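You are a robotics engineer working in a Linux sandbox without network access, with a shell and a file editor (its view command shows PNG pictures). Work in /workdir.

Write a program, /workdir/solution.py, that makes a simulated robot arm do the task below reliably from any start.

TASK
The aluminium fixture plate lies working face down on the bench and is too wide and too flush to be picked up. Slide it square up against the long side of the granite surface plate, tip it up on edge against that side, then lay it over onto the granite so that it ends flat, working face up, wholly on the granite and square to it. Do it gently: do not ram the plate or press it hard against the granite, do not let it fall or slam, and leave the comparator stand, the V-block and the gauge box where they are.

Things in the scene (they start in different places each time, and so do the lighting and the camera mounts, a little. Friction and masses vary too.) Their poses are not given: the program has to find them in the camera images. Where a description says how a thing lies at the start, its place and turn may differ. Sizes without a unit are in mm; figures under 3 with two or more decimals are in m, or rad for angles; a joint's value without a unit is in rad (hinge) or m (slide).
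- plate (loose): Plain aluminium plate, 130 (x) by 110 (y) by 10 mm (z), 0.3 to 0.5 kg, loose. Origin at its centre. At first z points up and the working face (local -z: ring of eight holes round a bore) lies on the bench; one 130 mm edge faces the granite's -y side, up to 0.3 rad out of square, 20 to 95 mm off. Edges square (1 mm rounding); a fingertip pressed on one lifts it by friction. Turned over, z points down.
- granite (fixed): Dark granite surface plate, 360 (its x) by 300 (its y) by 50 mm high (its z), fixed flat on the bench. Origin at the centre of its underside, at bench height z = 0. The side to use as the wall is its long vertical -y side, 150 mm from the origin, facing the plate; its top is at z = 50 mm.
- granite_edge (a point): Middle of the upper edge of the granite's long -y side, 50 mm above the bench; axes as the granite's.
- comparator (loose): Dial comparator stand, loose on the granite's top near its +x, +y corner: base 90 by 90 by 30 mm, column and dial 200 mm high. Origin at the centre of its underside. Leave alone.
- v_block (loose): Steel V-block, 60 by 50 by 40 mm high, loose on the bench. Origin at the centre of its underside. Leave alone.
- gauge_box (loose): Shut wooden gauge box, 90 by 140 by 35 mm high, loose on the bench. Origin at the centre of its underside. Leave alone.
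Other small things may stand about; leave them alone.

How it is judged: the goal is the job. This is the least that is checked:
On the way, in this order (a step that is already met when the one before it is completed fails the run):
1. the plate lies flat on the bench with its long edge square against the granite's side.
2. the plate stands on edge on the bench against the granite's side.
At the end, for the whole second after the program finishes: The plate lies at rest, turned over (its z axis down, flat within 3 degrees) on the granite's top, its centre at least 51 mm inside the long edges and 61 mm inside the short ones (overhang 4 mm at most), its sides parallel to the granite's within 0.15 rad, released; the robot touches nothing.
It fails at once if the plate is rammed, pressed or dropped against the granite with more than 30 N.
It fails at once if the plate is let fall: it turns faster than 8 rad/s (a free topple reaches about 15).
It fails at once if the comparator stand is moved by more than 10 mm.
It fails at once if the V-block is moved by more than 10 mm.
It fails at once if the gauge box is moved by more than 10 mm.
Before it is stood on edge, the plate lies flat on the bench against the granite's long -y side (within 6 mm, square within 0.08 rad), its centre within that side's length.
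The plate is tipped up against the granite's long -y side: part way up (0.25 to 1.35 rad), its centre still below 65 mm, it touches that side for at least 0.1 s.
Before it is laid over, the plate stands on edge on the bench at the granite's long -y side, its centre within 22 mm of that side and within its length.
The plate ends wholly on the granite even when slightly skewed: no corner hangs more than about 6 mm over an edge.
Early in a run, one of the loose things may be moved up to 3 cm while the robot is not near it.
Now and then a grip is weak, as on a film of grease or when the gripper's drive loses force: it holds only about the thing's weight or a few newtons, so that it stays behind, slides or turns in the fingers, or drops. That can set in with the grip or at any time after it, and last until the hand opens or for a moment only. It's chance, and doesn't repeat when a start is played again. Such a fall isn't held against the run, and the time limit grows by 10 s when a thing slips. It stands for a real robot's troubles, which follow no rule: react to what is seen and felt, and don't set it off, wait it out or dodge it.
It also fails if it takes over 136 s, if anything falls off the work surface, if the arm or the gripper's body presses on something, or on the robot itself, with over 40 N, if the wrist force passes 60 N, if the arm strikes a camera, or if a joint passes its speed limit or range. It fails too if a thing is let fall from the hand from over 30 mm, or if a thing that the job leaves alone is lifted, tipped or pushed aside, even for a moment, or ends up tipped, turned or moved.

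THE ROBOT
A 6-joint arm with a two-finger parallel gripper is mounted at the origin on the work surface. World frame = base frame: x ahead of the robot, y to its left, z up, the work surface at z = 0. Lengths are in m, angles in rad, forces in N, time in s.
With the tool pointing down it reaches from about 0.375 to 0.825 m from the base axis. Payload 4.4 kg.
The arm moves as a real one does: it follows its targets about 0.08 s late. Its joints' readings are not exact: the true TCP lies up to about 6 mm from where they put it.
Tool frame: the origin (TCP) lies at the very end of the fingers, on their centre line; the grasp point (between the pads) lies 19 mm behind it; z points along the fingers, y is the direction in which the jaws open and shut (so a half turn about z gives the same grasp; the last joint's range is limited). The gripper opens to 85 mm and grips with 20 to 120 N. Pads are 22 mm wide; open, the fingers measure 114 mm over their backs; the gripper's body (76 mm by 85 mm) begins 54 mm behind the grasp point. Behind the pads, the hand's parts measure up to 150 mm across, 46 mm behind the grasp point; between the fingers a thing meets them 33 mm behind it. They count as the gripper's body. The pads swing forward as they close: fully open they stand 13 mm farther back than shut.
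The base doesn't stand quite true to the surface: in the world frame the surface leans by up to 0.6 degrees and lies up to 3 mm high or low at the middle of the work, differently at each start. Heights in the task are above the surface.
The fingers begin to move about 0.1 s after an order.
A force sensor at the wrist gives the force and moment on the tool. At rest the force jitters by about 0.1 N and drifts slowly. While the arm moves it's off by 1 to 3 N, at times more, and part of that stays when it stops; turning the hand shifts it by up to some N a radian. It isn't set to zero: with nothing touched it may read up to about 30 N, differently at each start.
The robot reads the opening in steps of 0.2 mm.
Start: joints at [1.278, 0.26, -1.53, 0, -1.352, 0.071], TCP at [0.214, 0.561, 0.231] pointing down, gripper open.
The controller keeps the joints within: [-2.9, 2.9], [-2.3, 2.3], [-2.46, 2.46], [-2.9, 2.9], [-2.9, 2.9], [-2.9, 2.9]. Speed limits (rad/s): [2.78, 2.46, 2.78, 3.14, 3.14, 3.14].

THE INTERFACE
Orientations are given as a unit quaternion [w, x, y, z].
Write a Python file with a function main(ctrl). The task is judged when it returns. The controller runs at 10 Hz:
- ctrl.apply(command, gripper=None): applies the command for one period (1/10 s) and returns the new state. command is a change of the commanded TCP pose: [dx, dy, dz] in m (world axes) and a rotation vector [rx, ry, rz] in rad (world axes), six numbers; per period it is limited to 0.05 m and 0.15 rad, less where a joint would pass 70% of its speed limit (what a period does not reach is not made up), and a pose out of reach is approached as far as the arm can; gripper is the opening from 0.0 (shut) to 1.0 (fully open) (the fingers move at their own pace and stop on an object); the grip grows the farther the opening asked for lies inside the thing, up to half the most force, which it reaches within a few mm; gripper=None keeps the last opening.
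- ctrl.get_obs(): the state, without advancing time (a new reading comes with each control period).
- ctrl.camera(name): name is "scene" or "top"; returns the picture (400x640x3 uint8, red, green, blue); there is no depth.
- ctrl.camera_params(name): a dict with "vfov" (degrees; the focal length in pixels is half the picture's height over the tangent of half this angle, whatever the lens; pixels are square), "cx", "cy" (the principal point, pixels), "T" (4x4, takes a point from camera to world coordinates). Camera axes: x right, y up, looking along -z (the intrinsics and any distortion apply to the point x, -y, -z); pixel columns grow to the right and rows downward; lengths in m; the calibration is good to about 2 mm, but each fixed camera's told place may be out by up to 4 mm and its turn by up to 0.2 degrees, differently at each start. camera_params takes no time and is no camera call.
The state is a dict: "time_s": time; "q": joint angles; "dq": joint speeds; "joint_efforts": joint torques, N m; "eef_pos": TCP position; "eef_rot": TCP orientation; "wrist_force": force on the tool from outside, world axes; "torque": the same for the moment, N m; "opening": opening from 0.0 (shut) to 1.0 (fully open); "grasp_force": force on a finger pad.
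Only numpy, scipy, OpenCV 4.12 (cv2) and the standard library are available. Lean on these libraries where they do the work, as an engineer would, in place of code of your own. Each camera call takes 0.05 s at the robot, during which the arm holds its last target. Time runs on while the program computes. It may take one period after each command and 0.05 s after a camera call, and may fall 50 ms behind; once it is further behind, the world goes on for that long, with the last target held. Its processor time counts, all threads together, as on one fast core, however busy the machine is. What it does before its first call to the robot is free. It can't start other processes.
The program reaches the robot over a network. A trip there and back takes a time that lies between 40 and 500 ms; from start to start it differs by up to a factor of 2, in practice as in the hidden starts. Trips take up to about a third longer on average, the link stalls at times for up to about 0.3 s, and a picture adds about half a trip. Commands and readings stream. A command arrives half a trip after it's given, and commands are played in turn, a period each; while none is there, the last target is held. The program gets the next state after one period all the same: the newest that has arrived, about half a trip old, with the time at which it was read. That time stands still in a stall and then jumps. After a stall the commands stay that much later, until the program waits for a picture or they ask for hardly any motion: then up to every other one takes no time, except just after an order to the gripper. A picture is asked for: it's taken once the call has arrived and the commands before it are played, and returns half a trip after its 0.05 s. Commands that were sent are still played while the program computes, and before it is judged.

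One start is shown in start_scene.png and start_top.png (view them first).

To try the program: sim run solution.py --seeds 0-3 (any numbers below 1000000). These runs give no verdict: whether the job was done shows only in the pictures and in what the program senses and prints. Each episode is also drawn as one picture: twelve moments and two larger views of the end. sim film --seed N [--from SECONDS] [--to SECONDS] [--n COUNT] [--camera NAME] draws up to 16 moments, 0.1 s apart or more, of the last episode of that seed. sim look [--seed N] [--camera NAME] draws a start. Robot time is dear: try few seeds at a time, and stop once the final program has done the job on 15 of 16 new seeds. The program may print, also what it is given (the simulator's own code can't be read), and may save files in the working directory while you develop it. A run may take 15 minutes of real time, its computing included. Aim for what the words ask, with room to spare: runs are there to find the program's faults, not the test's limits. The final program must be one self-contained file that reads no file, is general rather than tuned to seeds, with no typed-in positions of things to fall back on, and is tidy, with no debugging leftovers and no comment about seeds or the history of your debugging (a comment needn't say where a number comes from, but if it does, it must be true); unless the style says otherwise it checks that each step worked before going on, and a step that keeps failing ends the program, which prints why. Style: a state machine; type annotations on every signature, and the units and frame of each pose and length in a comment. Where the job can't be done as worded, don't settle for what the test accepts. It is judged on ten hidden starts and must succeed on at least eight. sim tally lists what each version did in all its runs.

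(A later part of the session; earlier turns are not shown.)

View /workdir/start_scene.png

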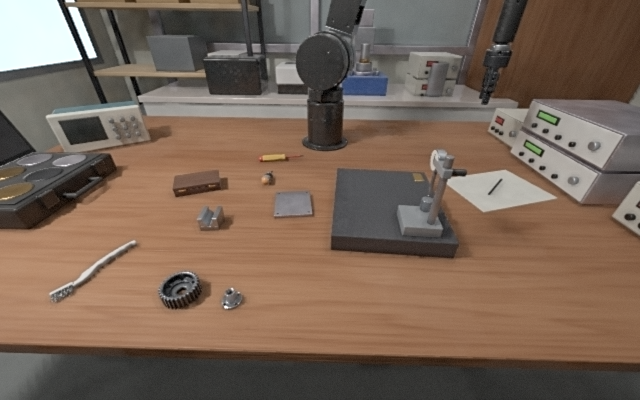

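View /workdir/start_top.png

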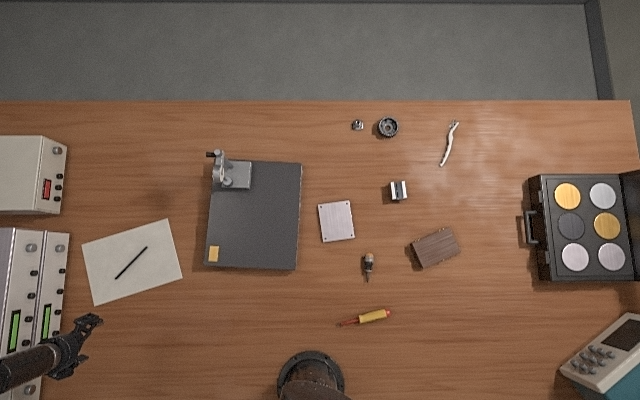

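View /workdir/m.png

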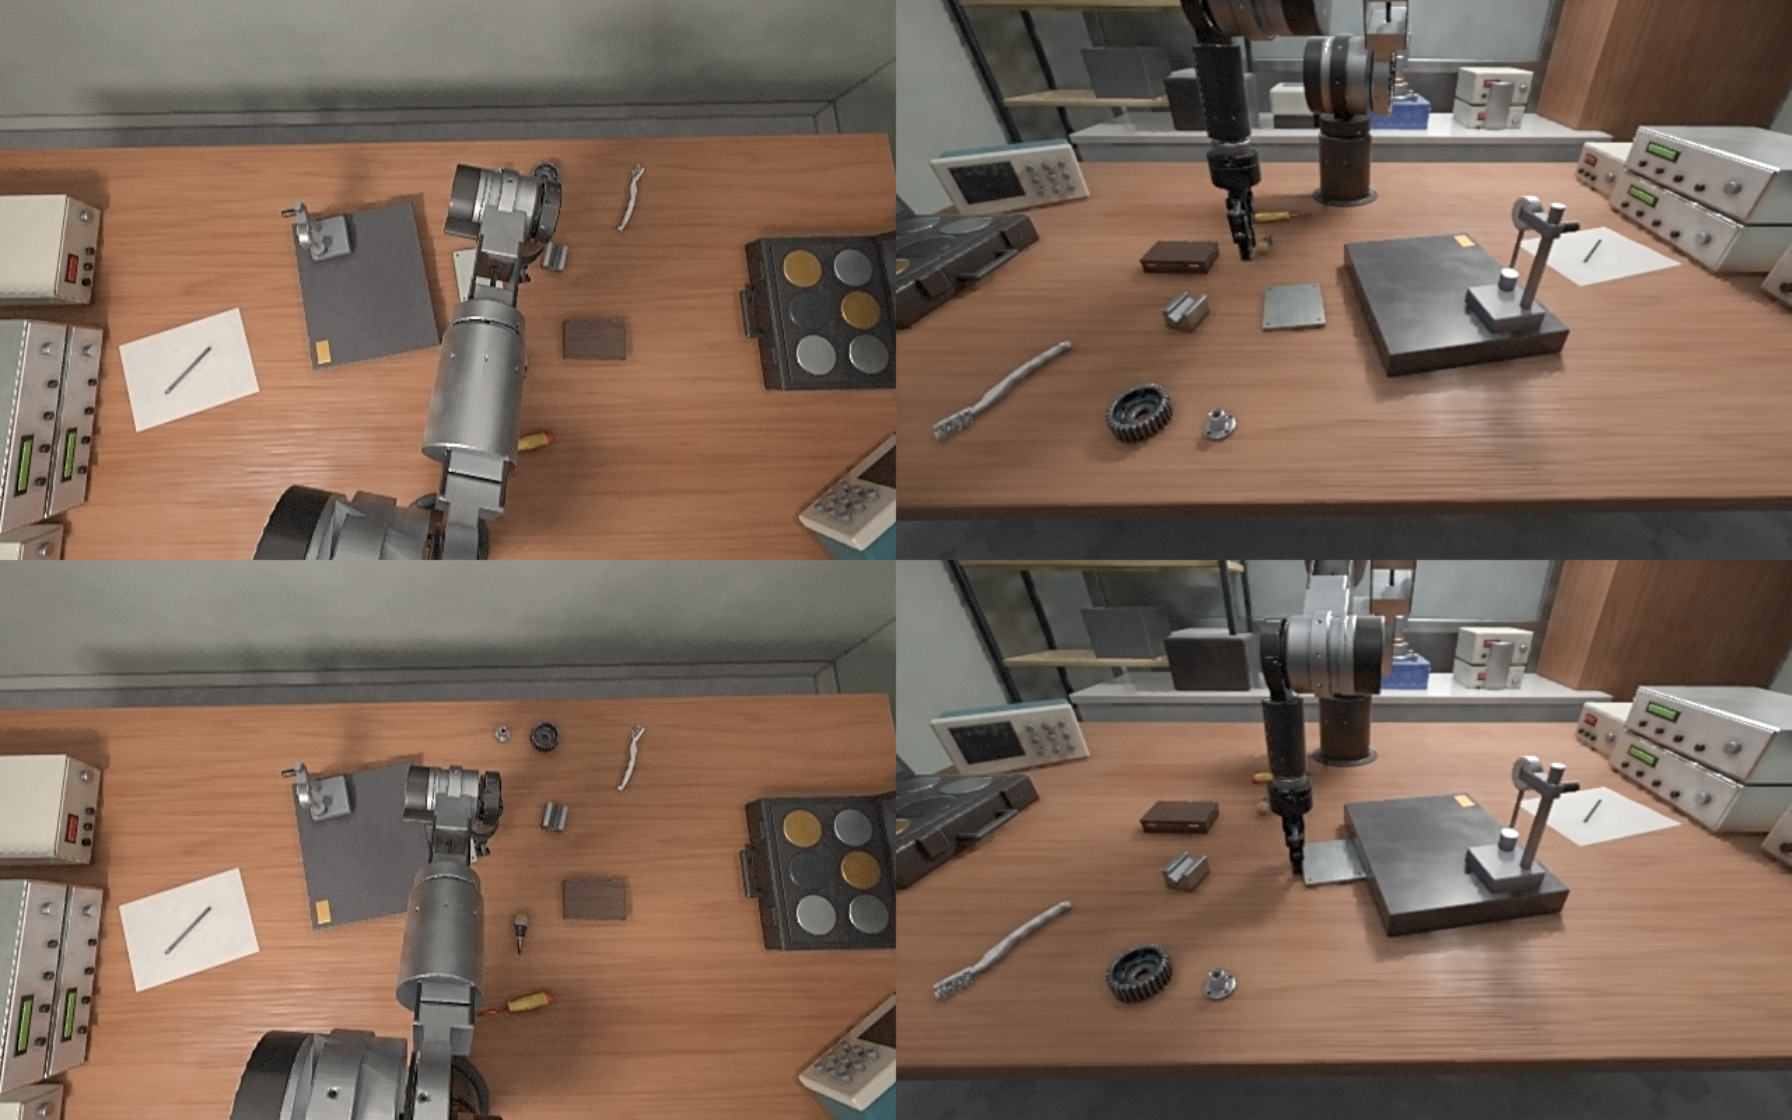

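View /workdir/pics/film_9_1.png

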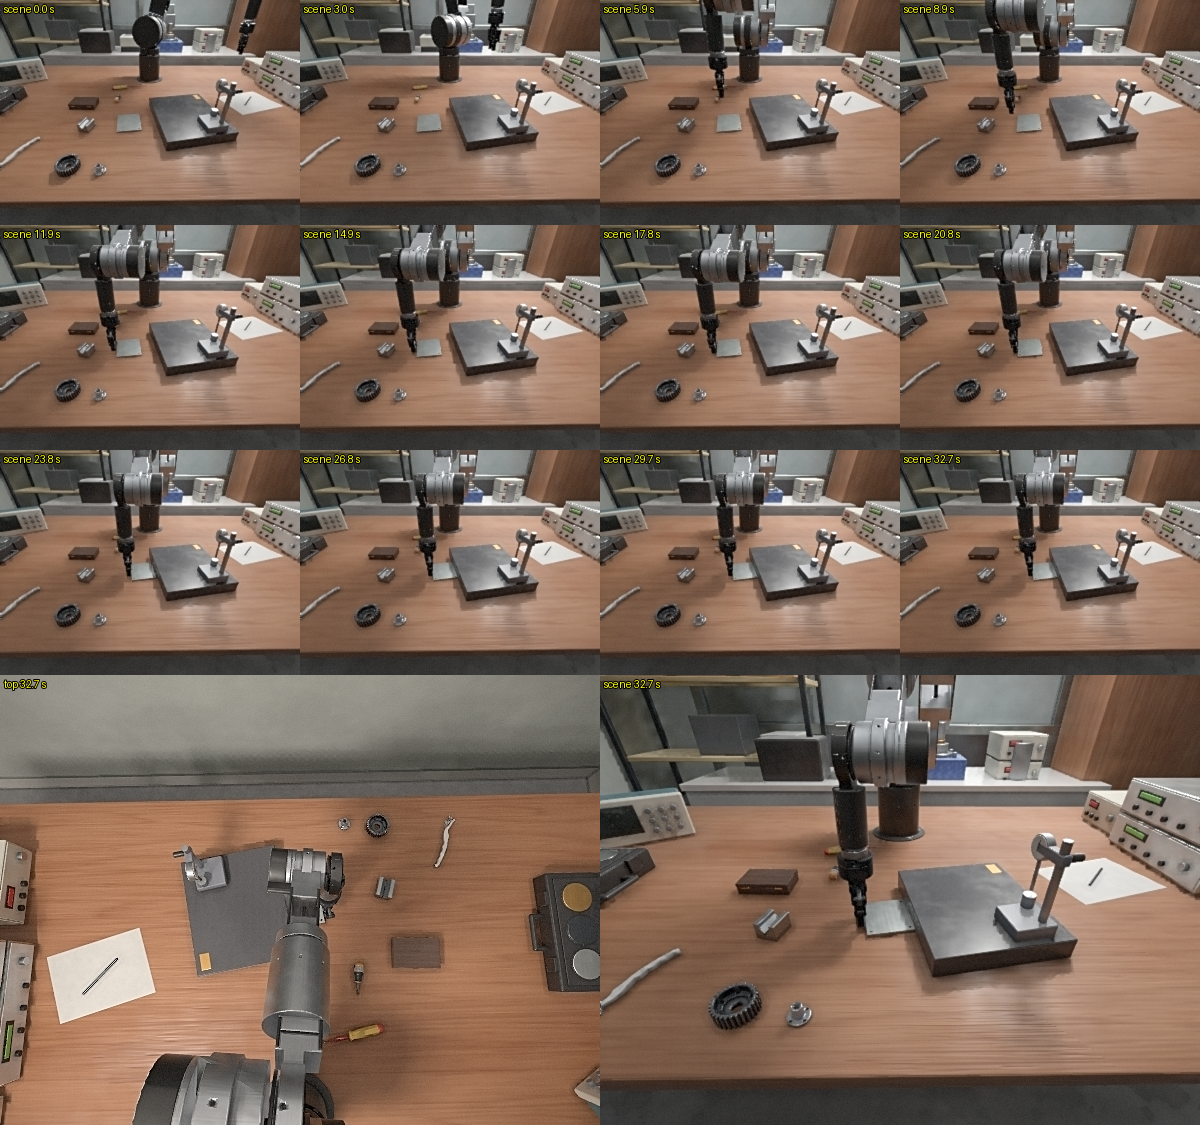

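```bash
cd /workdir && python3 -c "
import pickle,numpy as np
np.set_printoptions(precision=2,suppress=True,linewidth=220)
d=pickle.load(open('dev/probe.pkl','rb'));L=d['log']
for a,b in((84,108),(140,200),(228,285)):
  print(L[a]['q'])
  for i in range(a,b):
    o=L[i];print(i,o['tag'],(o['cmd']-o['eef_pos'])*1e3,(o['q']-L[a]['q'])*1e3,o['joint_efforts'],o['wrist_force']-L[0]['wrist_force'])
"
```

```text
[-0.21  0.6  -1.54  0.   -1.   -1.91]
84 go [ 0.08 -0.37 -0.15] [0. 0. 0. 0. 0. 0.] [ -9.61 -54.89   5.74  -2.18   6.44  -0.8 ] [0.48 0.64 0.06]
85 go [ 0.08 -0.38 -0.15] [ 0.    0.   -0.    0.    0.01 -0.  ] [ -9.45 -57.24   5.8   -2.22   6.46  -0.83] [0.37 0.46 0.02]
86 go [ 0.08 -0.38 -0.15] [ 0.   -0.   -0.    0.    0.01 -0.  ] [ -9.3  -59.43   5.8   -2.33   6.45  -0.82] [ 0.46  0.28 -0.  ]
87 go [ 0.08 -0.38 -0.15] [ 0.   -0.   -0.   -0.    0.01 -0.64] [ -8.94 -62.72   5.88  -2.67   6.42  -0.71] [0.46 0.38 0.1 ]
88 go [ 0.08 -0.38 -0.15] [ 0.    0.   -0.   -0.    0.01 -0.64] [ -8.78 -64.75   5.82  -2.76   6.42  -0.63] [ 0.55  0.64 -0.01]
89 go [ 0.08 -0.37 -0.15] [ 0.   -0.   -0.   -0.    0.01 -0.64] [ -8.67 -66.63   5.89  -2.95   6.34  -0.7 ] [0.57 0.48 0.14]
90 touch [ 0.08 -0.38 -0.45] [ 0.    0.   -0.    0.    0.01 -0.64] [ -8.63 -67.13   5.91  -3.02   6.35  -0.64] [ 0.59  0.33 -0.11]
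91 touch [ 0.08 -0.37 -0.75] [ 0.    0.   -0.    0.    0.01 -0.64] [ -8.48 -68.84   5.9   -3.17   6.36  -0.66] [0.58 0.62 0.1 ]
92 touch [ 0.08 -0.37 -1.05] [ 0.   -0.   -0.   -0.    0.01 -0.64] [ -8.17 -72.27   5.88  -3.42   6.25  -0.63] [ 0.47  0.62 -0.07]
93 touch [ 0.08 -0.37 -1.35] [ 0.    0.    0.   -0.    0.01 -0.64] [ -7.95 -70.14   5.67  -3.52   6.73  -0.57] [0.65 0.29 0.16]
94 touch [ 0.08 -0.38 -1.65] [ 0.    0.   -0.    0.    0.01 -0.64] [ -7.74 -69.02   5.44  -3.77   7.45  -0.55] [ 0.33  0.36 -0.04]
95 touch [ 0.08 -0.37 -1.95] [-0.    0.   -0.    0.    0.01 -0.64] [ -7.56 -67.65   5.17  -3.9    8.12  -0.44] [0.3  0.5  0.31]
96 touch [-0.53 -0.24 -2.25] [ 0.   -0.   -0.   -0.    1.71 -0.64] [ -7.36 -63.07   4.78  -4.06   6.33  -0.35] [0.56 0.48 0.24]
97 touch [-0.53 -0.24 -2.55] [ 0.    0.   -0.   -0.    1.71 -0.64] [ -7.13 -55.77   4.05  -4.25   7.03  -0.27] [0.59 0.38 0.32]
98 touch [-0.53 -0.24 -2.85] [ 0.   -0.   -0.    0.    1.71 -0.64] [ -7.06 -50.4    3.58  -4.37   7.68  -0.16] [0.69 0.39 0.15]
99 touch [-0.62 -0.22 -3.15] [-0.   -0.   -0.01  0.    1.97 -0.64] [ -6.89 -44.29   3.07  -4.52   7.29  -0.16] [ 0.49  0.39 -0.06]
100 touch [-1.15 -0.11 -3.45] [ 0.    0.   -0.   -0.    3.46 -0.64] [ -6.6  -29.14   1.79  -4.75   6.89  -0.06] [0.58 0.51 0.27]
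101 touch [-0.9  -0.16 -3.24] [ 0.    0.79 -0.   -0.    3.46 -0.64] [ -6.4  -33.03   0.76  -4.88   7.99   0.03] [ 0.39  0.36 -0.07]
102 touch [-0.92 -0.16 -2.46] [ 0.    2.47 -0.   -0.    5.06 -0.64] [ -6.19 -40.39  -0.27  -4.99   6.19   0.08] [ 0.75  0.44 -0.01]
103 touch [-0.49 -0.25 -1.82] [ 0.    3.92 -0.   -0.    5.17 -0.64] [ -6.06 -43.86  -1.46  -5.17   6.7    0.18] [0.65 0.5  0.24]
104 touch [ 0.3  -0.42 -1.28] [-0.    4.65 -0.86 -0.    5.17 -0.64] [ -5.84 -43.08   5.18  -5.37   7.3    0.22] [0.88 0.01 0.18]
105 touch [ 0.84 -0.54 -1.12] [ 0.    4.85 -1.63  0.    5.18 -0.64] [ -5.69 -40.05   7.16  -5.54   8.15   0.32] [0.26 0.56 0.05]
106 touch [ 0.26 -0.41 -1.34] [ 0.    4.97 -1.63 -0.    6.91 -0.64] [ -5.48 -38.13   8.79  -5.71   6.4    0.39] [0.51 0.59 0.19]
107 touch [ 0.35 -0.43 -1.47] [ 0.    5.23 -1.63 -0.    6.91 -0.64] [ -5.32 -38.26  10.31  -5.82   6.82   0.43] [0.63 0.65 0.32]
[-0.21  0.62 -1.54  0.   -0.98 -1.91]
140 touch [-0.45  0.13 -2.25] [0. 0. 0. 0. 0. 0.] [  0.68 -40.06  22.59  -0.67   6.46  -0.31] [0.57 0.37 0.12]
141 touch [-0.27  0.08 -2.19] [ 0.    0.56  0.   -0.    0.    0.  ] [  0.97 -40.15  21.71   0.11   7.08  -0.32] [ 0.4   0.35 -0.06]
142 touch [-0.09  0.05 -2.15] [ 0.    1.08  0.   -0.    0.    0.  ] [  1.15 -40.17  20.73   0.77   8.11  -0.38] [ 0.33  0.41 -0.15]
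143 touch [-0.49  0.14 -2.26] [-0.    1.37  0.    0.    1.41  0.  ] [  1.26 -40.17  20.1    1.11   6.14  -0.36] [0.64 0.48 0.25]
144 touch [-0.46  0.13 -2.28] [0.   1.82 0.   0.   1.74 0.  ] [  1.45 -40.19  19.19   1.7    6.64  -0.44] [0.39 0.34 0.08]
145 touch [-0.31  0.1  -2.29] [ 0.    2.26  0.   -0.    1.75 -0.  ] [  1.57 -40.18  18.19   2.31   7.23  -0.46] [0.38 0.45 0.08]
146 touch [-0.52  0.14 -2.14] [ 0.    2.97  0.01 -0.    2.98 -0.  ] [  1.94 -40.26  16.51   3.2    6.17  -0.54] [0.46 0.28 0.07]
147 touch [-0.58  0.16 -2.18] [ 0.    3.39  0.04 -0.02  3.49 -0.  ] [  2.13 -36.09  15.24   3.76   6.86  -0.56] [1.28 0.31 4.85]
148 touch [-0.54  0.16 -2.36] [ 0.    3.64  0.12 -0.06  3.47 -0.  ] [  2.24 -33.03  14.73   4.05   7.9   -0.59] [ 1.28  0.42 18.67]
149 touch [-0.63  0.18 -2.35] [ 0.01  3.64  0.1  -0.05  3.77  0.03] [  2.16 -29.71  14.57   3.99   7.68  -0.57] [-2.77  1.71 21.61]
150 touch [-0.63  0.18 -2.35] [ 0.    3.64  0.1  -0.05  3.79  0.03] [  2.25 -30.03  14.59   4.     8.07  -0.63] [-3.07  1.98 21.82]
151 touch [-0.63  0.18 -2.35] [ 0.01  3.64  0.1  -0.05  3.79  0.03] [  2.18 -25.89  14.51   4.04   8.59  -0.57] [-3.07  2.02 21.86]
152 touch [-0.64  0.18 -2.35] [ 0.01  3.64  0.1  -0.05  3.79  0.03] [  2.23 -22.72  14.38   4.03   9.29  -0.63] [-3.17  2.   21.81]
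153 touch [-0.64  0.18 -2.35] [ 0.    3.64  0.1  -0.05  3.79  0.03] [  2.21 -23.41  14.39   4.01   9.34  -0.61] [-2.99  2.04 21.87]
154 touch [-0.64  0.18 -2.35] [ 0.    3.64  0.1  -0.05  3.79  0.03] [  2.17 -23.52  14.38   4.     9.38  -0.57] [-3.05  1.98 21.77]
155 touch [-0.63  0.18 -2.35] [ 0.    3.64  0.1  -0.05  3.79  0.03] [  2.17 -23.56  14.35   3.97   9.37  -0.6 ] [-3.17  1.91 21.86]
156 touch [-0.64  0.18 -2.35] [ 0.01  3.64  0.1  -0.05  3.79  0.03] [  2.18 -23.56  14.4    3.98   9.34  -0.57] [-3.17  1.92 21.95]
157 touch [-0.63  0.18 -2.35] [ 0.    3.64  0.1  -0.05  3.79  0.03] [  2.22 -23.51  14.38   3.96   9.36  -0.58] [-3.26  2.12 22.13]
158 touch [-0.63  0.18 -2.35] [ 0.    3.64  0.1  -0.05  3.79  0.03] [  2.24 -23.57  14.36   4.03   9.37  -0.59] [-3.2   2.02 21.8 ]
159 touch [-0.64  0.18 -2.35] [ 0.    3.64  0.1  -0.05  3.79  0.03] [  2.18 -23.59  14.33   3.99   9.36  -0.61] [-3.02  1.96 21.85]
160 touch [-0.63  0.18 -2.35] [ 0.    3.64  0.1  -0.05  3.79  0.03] [  2.19 -23.57  14.37   4.01   9.36  -0.59] [-3.23  2.01 21.86]
161 up [-0.64  0.18 -2.18] [ 0.01  3.64  0.1  -0.05  3.79  0.03] [  2.16 -23.55  14.43   4.     9.42  -0.58] [-3.17  1.97 21.81]
162 up [-0.63  0.18 -1.74] [ 0.    3.64  0.1  -0.05  3.79  0.03] [  2.19 -23.6   14.39   4.08   9.33  -0.64] [-3.21  1.96 21.77]
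163 up [-0.63  0.18 -1.08] [ 0.01  3.64  0.1  -0.05  3.79  0.03] [  2.22 -23.56  14.35   3.98   9.44  -0.54] [-3.09  2.06 21.69]
164 up [-0.64  0.18 -0.29] [ 0.01  3.64  0.1  -0.05  3.79  0.03] [  2.24 -24.13  14.37   4.02   9.32  -0.6 ] [-3.05  2.13 22.06]
165 up [-0.64  0.18  0.58] [ 0.01  3.64  0.1  -0.05  3.78  0.03] [  2.21 -28.7   14.52   4.     8.82  -0.61] [-2.96  1.95 21.88]
166 up [-0.63  0.18  1.45] [ 0.    3.64  0.1  -0.05  3.79  0.03] [  2.23 -34.51  14.69   4.01   7.98  -0.57] [-3.09  2.06 21.93]
167 up [-0.63  0.18  2.24] [ 0.    3.64  0.1  -0.05  3.79  0.03] [  2.18 -44.33  15.02   3.97   6.45  -0.61] [-3.05  1.88 21.91]
168 up [-0.63  0.18  2.9 ] [ 0.    3.64  0.1  -0.05  3.79  0.03] [  2.21 -55.45  15.4    4.01   4.5   -0.58] [-3.28  2.04 21.92]
169 up [-0.63  0.18  3.35] [ 0.    3.64  0.1  -0.05  3.79  0.03] [  2.17 -65.03  15.82   4.02   2.71  -0.53] [-3.16  1.91 21.91]
170 up [-0.63  0.18  3.51] [ 0.    3.64  0.1  -0.05  3.79  0.03] [  2.2  -74.94  16.22   4.06   0.9   -0.57] [-3.06  2.07 21.77]
171 up [-0.63  0.18  3.51] [ 0.    3.64  0.1  -0.05  3.79  0.03] [  2.18 -81.11  16.47   3.95  -0.31  -0.6 ] [-3.17  2.01 21.71]
172 up [-0.64  0.18  3.51] [ 0.01  3.64  0.1  -0.05  3.79  0.03] [  2.23 -86.6   16.77   3.99  -1.45  -0.58] [-3.07  1.95 21.98]
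173 up [-0.64  0.18  3.51] [ 0.    3.64  0.1  -0.05  3.79  0.03] [  2.18 -90.27  17.     3.99  -2.35  -0.58] [-3.21  1.98 21.87]
174 up [-0.63  0.18  3.51] [ 0.01  3.64  0.1  -0.05  3.79  0.03] [  2.22 -93.78  17.16   4.04  -3.44  -0.58] [-2.91  1.93 21.83]
175 up [-0.64  0.18  3.51] [ 0.01  3.64  0.1  -0.05  3.79  0.03] [  2.18 -93.66  17.15   4.05  -3.55  -0.62] [-3.07  2.02 21.77]
176 up [-0.63  0.18  3.51] [ 0.    3.64  0.09 -0.05  3.79  0.03] [  2.2  -93.18  17.2    4.03  -3.59  -0.6 ] [-3.24  1.9  21.94]
177 up [-0.63  0.18  3.51] [ 0.    3.64  0.1  -0.05  3.79  0.03] [  2.23 -93.18  17.2    4.02  -3.57  -0.57] [-3.23  1.99 21.9 ]
178 up [-0.64  0.18  3.51] [ 0.01  3.64  0.1  -0.05  3.79  0.03] [  2.16 -93.21  17.16   3.99  -3.62  -0.59] [-3.03  2.05 21.85]
179 up [-0.63  0.18  3.51] [ 0.    3.64  0.1  -0.05  3.79  0.03] [  2.19 -93.21  17.18   3.99  -3.61  -0.57] [-3.02  2.   21.97]
180 up [-0.63  0.18  3.51] [ 0.    3.64  0.1  -0.05  3.79  0.03] [  2.17 -93.21  17.19   3.98  -3.54  -0.56] [-3.16  2.07 21.88]
181 push [-0.67  0.43  3.51] [ 0.    3.64  0.1  -0.05  3.79  0.03] [  2.16 -93.18  17.18   4.02  -3.64  -0.59] [-3.25  2.11 21.99]
182 push [-0.75  1.13  3.51] [ 0.    3.64  0.1  -0.05  3.78  0.03] [  2.21 -93.19  17.18   3.98  -3.64  -0.57] [-3.17  1.8  22.04]
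183 push [-0.89  2.19  3.51] [ 0.01  3.64  0.1  -0.05  3.79  0.03] [  2.18 -93.15  17.17   3.98  -3.6   -0.56] [-3.13  1.99 22.03]
184 push [-1.06  3.54  3.51] [ 0.01  3.64  0.1  -0.05  3.79  0.03] [  2.27 -93.28  17.12   4.01  -3.62  -0.6 ] [-3.18  1.93 21.83]
185 push [-1.26  5.09  3.51] [ 0.01  3.64  0.1  -0.05  3.79  0.03] [  5.12 -95.51  15.41   4.02  -3.51  -0.47] [-3.17  1.89 21.89]
186 push [-1.48  6.76  3.51] [ 0.    3.64  0.1  -0.05  3.79  0.03] [  11.12 -100.27   11.6     4.02   -3.27   -0.26] [-3.17  2.16 21.89]
187 push [-1.7   8.47  3.5 ] [ 0.    3.61  0.09 -0.05  3.79  0.03] [  24.71 -109.      2.3     3.97   -2.36    0.46] [-3.11  2.13 20.44]
188 push [-2.02  9.69  3.34] [ 0.74  3.11 -0.29 -0.05  3.93  0.86] [  25.66 -112.49   -1.67    3.98   -1.6     0.72] [ 1.23 -1.91  2.84]
189 push [-1.96 10.43  3.41] [ 1.94  2.53 -1.36 -0.16  3.98  1.88] [  25.89 -112.8    -1.45    4.01   -1.      0.94] [ 3.21 -7.02  8.18]
190 push [-1.73 10.35  3.39] [ 3.95  1.28 -3.19 -0.1   3.95  4.34] [  25.24 -110.43   -1.14    4.03   -0.12    0.81] [ 2.   -4.04  5.02]
191 push [-1.09  8.81  3.41] [ 7.65 -0.95 -6.6  -0.1   3.95  7.95] [  24.   -108.93    0.37    4.01    1.38    0.82] [ 1.96 -4.64  5.02]
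192 push [-0.53  7.24  3.39] [10.88 -2.91 -9.51 -0.05  3.93 11.84] [  25.65 -122.15   -0.9     4.46    1.05    0.78] [ 1.2  -2.39  1.68]
193 push [0.09 5.15 3.05] [ 14.24  -5.64 -12.85  -0.01   3.91  14.83] [  21.32 -123.19    4.31    4.98    0.33    0.7 ] [ 0.51 -1.05 -0.99]
194 push [0.24 3.54 2.21] [ 16.93  -8.67 -15.43  -0.01   3.91  16.79] [  19.43 -115.71    6.9     5.5    -0.07    0.7 ] [ 0.67 -0.27 -0.69]
195 push [-0.32  2.5   0.52] [ 19.48 -12.6  -17.38  -0.01   3.9   18.7 ] [  19.74 -105.33    6.2     6.12   -0.61    0.73] [ 0.19 -0.54 -0.45]
196 push [-1.08  2.22 -0.93] [ 21.39 -15.55 -18.39  -0.01   3.91  20.64] [  21.48 -103.62    3.4     6.83   -1.05    0.76] [ 0.68 -0.17 -0.76]
197 push [-1.13  2.34 -0.96] [ 22.38 -16.2  -19.16   1.1    3.92  21.61] [  19.33 -105.61    4.92    5.11   -1.44    0.66] [ 0.81 -0.47  1.23]
198 push [-1.16  3.47 -0.82] [ 22.66 -16.2  -19.47   1.28   3.92  21.92] [  21.7  -107.61    3.64    5.16   -1.7     0.71] [ 1.2  -0.59  1.21]
199 push [-0.99  4.44 -0.47] [ 23.61 -16.2  -20.28   1.28   3.92  22.54] [  22.69 -114.99    2.2     5.     -1.77    0.67] [ 0.75 -0.68  1.26]
[-0.1   0.56 -1.62  0.   -0.96 -1.85]
228 push [-0.11 -0.35 -0.57] [0. 0. 0. 0. 0. 0.] [  20.3  -107.06    4.16    0.17    6.38    0.71] [ 0.72 -0.37  0.41]
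229 push [-0.1  -0.38 -0.57] [ 0.05 -0.03 -0.04 -0.    0.02  0.03] [  20.34 -107.05    4.14    0.09    6.37    0.72] [ 0.75 -0.33  0.58]
230 push [-0.1  -0.39 -0.57] [ 0.07 -0.03 -0.05 -0.    0.02  0.05] [  20.15 -107.01    4.2    -0.13    6.4     0.69] [ 0.64 -0.56  0.58]
231 push [-0.11 -0.39 -0.57] [ 0.07 -0.03 -0.04 -0.    0.02  0.05] [  20.05 -106.87    4.27   -0.41    6.43    0.7 ] [ 0.65 -0.52  0.39]
232 push [-0.1  -0.39 -0.57] [ 0.06 -0.03 -0.04 -0.    0.02  0.05] [  20.06 -106.8     4.39   -0.57    6.38    0.66] [ 0.68 -0.4   0.66]
233 push [-0.11 -0.39 -0.57] [ 0.07 -0.03 -0.04 -0.    0.02  0.06] [  19.98 -106.73    4.4    -0.73    6.39    0.73] [ 0.72 -0.45  0.51]
234 push [-0.1  -0.39 -0.57] [ 0.07 -0.03 -0.05 -0.01  0.02  0.05] [  19.92 -106.69    4.47   -0.86    6.4     0.76] [ 0.94 -0.52  0.62]
235 wall [-0.16 -0.1  -0.57] [ 0.07 -0.03 -0.05 -0.    0.02  0.05] [  19.88 -106.6     4.55   -1.03    6.38    0.68] [ 0.78 -0.45  0.61]
236 wall [-0.21  0.2  -0.57] [ 0.07 -0.03 -0.04 -0.    0.02  0.05] [  19.88 -106.55    4.59   -1.11    6.38    0.7 ] [ 0.64 -0.46  0.63]
237 wall [-0.26  0.49 -0.57] [ 0.06 -0.03 -0.04 -0.    0.02  0.05] [  19.76 -106.52    4.7    -1.27    6.37    0.7 ] [ 0.91 -0.55  0.56]
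238 wall [-0.32  0.79 -0.57] [ 0.07 -0.03 -0.05 -0.    0.02  0.05] [  21.   -107.21    4.23   -1.47    6.39    0.7 ] [ 0.74 -0.44  0.41]
239 wall [-0.37  1.08 -0.57] [ 0.07 -0.03 -0.04 -0.    0.02  0.05] [  23.73 -109.      2.8    -1.55    6.52    0.8 ] [ 0.73 -0.57  0.48]
240 wall [-0.42  1.38 -0.57] [ 0.07 -0.03 -0.05 -0.01  0.02  0.82] [  26.13 -111.06    0.97   -1.75    6.71    0.71] [ 0.56 -0.61  0.43]
241 wall [-0.61  1.09 -0.58] [ 1.1  -0.03 -0.03 -0.15  0.06  0.79] [  23.84 -115.52   -3.09   -1.93    7.04    0.97] [ 2.05 -8.86 -0.2 ]
242 wall [-0.63  1.06 -0.51] [ 1.17 -0.26 -0.56 -0.19  0.85  1.5 ] [  28.35 -111.45    1.12   -1.94    5.8     0.91] [  0.79 -10.48   2.85]
243 wall [-0.56  1.05 -0.6 ] [ 1.17 -1.02 -1.45 -0.19  1.54  1.98] [  30.79 -105.74    2.75   -1.94    5.22    0.79] [  3.3  -10.96  -0.64]
244 wall [-0.53  1.03 -0.75] [ 1.21 -1.62 -1.97 -0.21  1.85  2.27] [  31.72 -105.99    2.5    -1.91    4.97    0.96] [  3.94 -11.81  -2.  ]
245 wall [-0.57  0.84 -0.78] [ 1.59 -1.79 -2.17 -0.35  2.04  2.91] [  31.77 -107.07    2.05   -1.95    4.9     0.82] [  3.52 -20.31  -1.85]
246 wall [-0.57  0.84 -0.78] [ 1.6  -1.82 -2.23 -0.35  2.11  2.94] [  32.12 -107.      2.22   -1.95    4.85    0.86] [  3.69 -20.45  -1.96]
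247 wall [-0.57  0.83 -0.77] [ 1.6  -1.82 -2.24 -0.35  2.13  2.94] [  31.87 -107.      2.09   -1.96    4.82    0.87] [  3.69 -20.59  -1.75]
248 wall [-0.57  0.83 -0.77] [ 1.6  -1.82 -2.24 -0.35  2.13  2.94] [  31.81 -107.03    2.1    -1.88    4.82    0.85] [  3.51 -20.6   -1.86]
249 wall [-0.57  0.84 -0.77] [ 1.6  -1.82 -2.25 -0.36  2.13  2.94] [  31.87 -106.94    2.07   -1.92    4.89    0.89] [  3.48 -20.43  -1.77]
250 wall [-0.57  0.84 -0.77] [ 1.6  -1.82 -2.25 -0.35  2.13  2.94] [  31.87 -106.98    2.12   -1.92    4.85    0.84] [  3.58 -20.42  -1.72]
251 wall [-0.57  0.84 -0.77] [ 1.6  -1.82 -2.25 -0.35  2.13  2.94] [  31.86 -107.      2.1    -1.94    4.84    0.92] [  3.75 -20.51  -1.9 ]
252 wall [-0.57  0.83 -0.77] [ 1.6  -1.82 -2.24 -0.35  2.13  2.94] [  31.84 -107.07    2.09   -1.97    4.82    0.85] [  3.48 -20.66  -1.74]
253 wall [-0.57  0.83 -0.77] [ 1.6  -1.82 -2.24 -0.35  2.13  2.94] [  31.84 -107.07    2.09   -1.97    4.82    0.85] [  3.48 -20.66  -1.74]
254 wall [-0.57  0.83 -0.77] [ 1.6  -1.82 -2.24 -0.35  2.13  2.94] [  31.88 -106.99    2.04   -1.93    4.84    0.9 ] [  3.6  -20.46  -1.79]
255 wall [-0.57  0.83 -0.77] [ 1.6  -1.82 -2.24 -0.35  2.13  2.94] [  31.82 -107.05    2.13   -1.97    4.83    0.91] [  3.59 -20.49  -1.91]
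256 wall [-0.57  0.83 -0.77] [ 1.6  -1.82 -2.24 -0.35  2.13  2.94] [  31.84 -106.99    2.14   -1.97    4.83    0.85] [  3.66 -20.41  -1.67]
257 back [-0.53  0.64 -0.77] [ 1.6  -1.82 -2.24 -0.35  2.13  2.94] [  31.79 -107.03    2.06   -1.89    4.82    0.9 ] [  3.65 -20.49  -1.79]
258 back [-0.5   0.44 -0.77] [ 1.6  -1.82 -2.24 -0.35  2.13  2.94] [  31.88 -106.99    2.09   -1.91    4.83    0.91] [  3.42 -20.7   -1.84]
259 back [-0.46  0.25 -0.77] [ 1.6  -1.82 -2.24 -0.35  2.13  2.94] [  31.87 -107.02    2.11   -1.9     4.8     0.86] [  3.63 -20.5   -1.8 ]
260 back [-0.42  0.05 -0.77] [ 1.6  -1.82 -2.25 -0.35  2.13  2.94] [  30.23 -105.95    2.83   -1.97    4.76    0.84] [  3.7  -20.64  -1.96]
261 back [-0.39 -0.15 -0.77] [ 1.6  -1.82 -2.24 -0.35  2.13  2.94] [  27.72 -104.4     4.2    -1.93    4.67    0.72] [  3.8  -20.6   -1.78]
262 back [-0.35 -0.35 -0.77] [ 1.6  -1.82 -2.25 -0.35  2.13  2.94] [  26.2  -103.45    5.1    -1.92    4.57    0.6 ] [  3.62 -20.61  -1.7 ]
263 back [-0.32 -0.54 -0.77] [ 1.6  -1.82 -2.24 -0.35  2.13  2.94] [  24.65 -102.45    5.99   -1.95    4.53    0.49] [  3.63 -20.59  -1.75]
264 back [-0.28 -0.74 -0.77] [ 1.6  -1.82 -2.24 -0.35  2.13  2.94] [  22.85 -101.3     6.99   -1.95    4.42    0.36] [  3.67 -20.39  -1.77]
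265 back [-0.25 -0.94 -0.77] [ 1.6  -1.82 -2.24 -0.35  2.13  2.94] [  22.1  -100.74    7.48   -1.93    4.39    0.3 ] [  3.7  -20.44  -1.84]
266 back [-0.21 -1.13 -0.77] [ 1.6  -1.82 -2.25 -0.36  2.13  2.94] [ 18.78 -98.57   9.43  -1.88   4.21   0.09] [  3.66 -20.58  -1.74]
267 back [-0.18 -1.33 -0.77] [ 1.6  -1.82 -2.24 -0.35  2.13  2.94] [ 16.93 -97.38  10.49  -1.95   4.13  -0.07] [  3.6  -20.74  -2.03]
268 back [-0.14 -1.53 -0.77] [ 1.6  -1.82 -2.24 -0.35  2.13  2.94] [ 15.58 -96.54  11.29  -1.95   4.04  -0.12] [  3.6  -20.65  -1.7 ]
269 back [-0.11 -1.72 -0.77] [ 1.6  -1.82 -2.24 -0.35  2.13  2.94] [ 13.75 -95.33  12.36  -1.94   3.94  -0.24] [  3.57 -20.59  -1.77]
270 back [-0.07 -1.92 -0.77] [ 1.6  -1.82 -2.24 -0.36  2.13  2.94] [ 11.5  -93.85  13.71  -1.91   3.78  -0.46] [  3.57 -20.51  -1.91]
271 back [-0.04 -2.12 -0.77] [ 1.6  -1.82 -2.24 -0.35  2.13  2.94] [ 10.82 -93.41  14.16  -1.93   3.75  -0.49] [  3.62 -20.49  -1.89]
272 back [ 0.   -2.31 -0.77] [ 1.6  -1.82 -2.25 -0.35  2.13  2.94] [  9.1  -92.32  15.1   -1.95   3.66  -0.59] [  3.75 -20.66  -1.84]
273 back [ 0.03 -2.51 -0.77] [ 1.6  -1.82 -2.24 -0.35  2.13  2.94] [  6.97 -90.9   16.34  -1.98   3.53  -0.68] [  3.64 -20.53  -1.72]
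274 back [ 0.07 -2.71 -0.77] [ 1.6  -1.82 -2.24 -0.35  2.13  2.26] [  5.01 -89.63  17.5   -1.91   3.44  -0.55] [  3.69 -20.56  -1.71]
275 back [ 0.1  -2.91 -0.77] [ 1.6  -1.82 -2.24 -0.35  2.13  2.26] [  3.29 -88.5   18.5   -1.95   3.4   -0.67] [  3.67 -20.5   -1.84]
276 back [ 0.13 -3.1  -0.78] [ 1.6  -1.82 -2.24 -0.35  2.14  1.58] [  1.49 -87.32  19.55  -1.94   3.26  -0.54] [  3.96 -20.11  -1.98]
277 back [ 0.14 -3.1  -0.77] [ 1.6  -1.82 -2.24 -0.34  2.14  1.58] [  0.29 -86.51  20.28  -1.99   3.14  -0.66] [  3.8  -20.39  -1.75]
278 back [ 0.13 -3.1  -0.77] [ 1.6  -1.82 -2.24 -0.35  2.14  1.52] [ -2.01 -85.03  21.66  -1.87   3.02  -0.73] [  4.1  -20.47  -1.87]
279 back [ 0.14 -3.1  -0.77] [ 1.6  -1.82 -2.24 -0.35  2.14  0.9 ] [ -3.37 -84.16  22.42  -1.95   3.01  -0.57] [  4.25 -20.33  -1.96]
280 back [ 0.13 -3.1  -0.77] [ 1.6  -1.82 -2.24 -0.35  2.14  0.9 ] [ -5.12 -82.97  23.48  -1.92   2.88  -0.67] [  4.03 -19.98  -1.72]
281 back [ 0.13 -3.1  -0.77] [ 1.6  -1.82 -2.24 -0.35  2.14  0.91] [ -4.64 -83.28  23.43  -1.92   2.84  -0.73] [  4.34 -20.09  -1.82]
282 back [ 0.13 -3.1  -0.77] [ 1.6  -1.82 -2.24 -0.35  2.14  0.91] [ -4.55 -83.29  23.49  -1.97   2.87  -0.76] [  4.04 -20.28  -1.83]
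283 back [ 0.13 -3.1  -0.78] [ 1.6  -1.82 -2.24 -0.35  2.14  0.9 ] [ -4.53 -83.26  23.46  -1.93   2.91  -0.79] [  4.22 -20.17  -1.8 ]
284 back [ 0.13 -3.1  -0.78] [ 1.6  -1.82 -2.24 -0.35  2.14  0.9 ] [ -4.5  -83.29  23.46  -1.93   2.81  -0.71] [  3.98 -20.25  -1.87]
```

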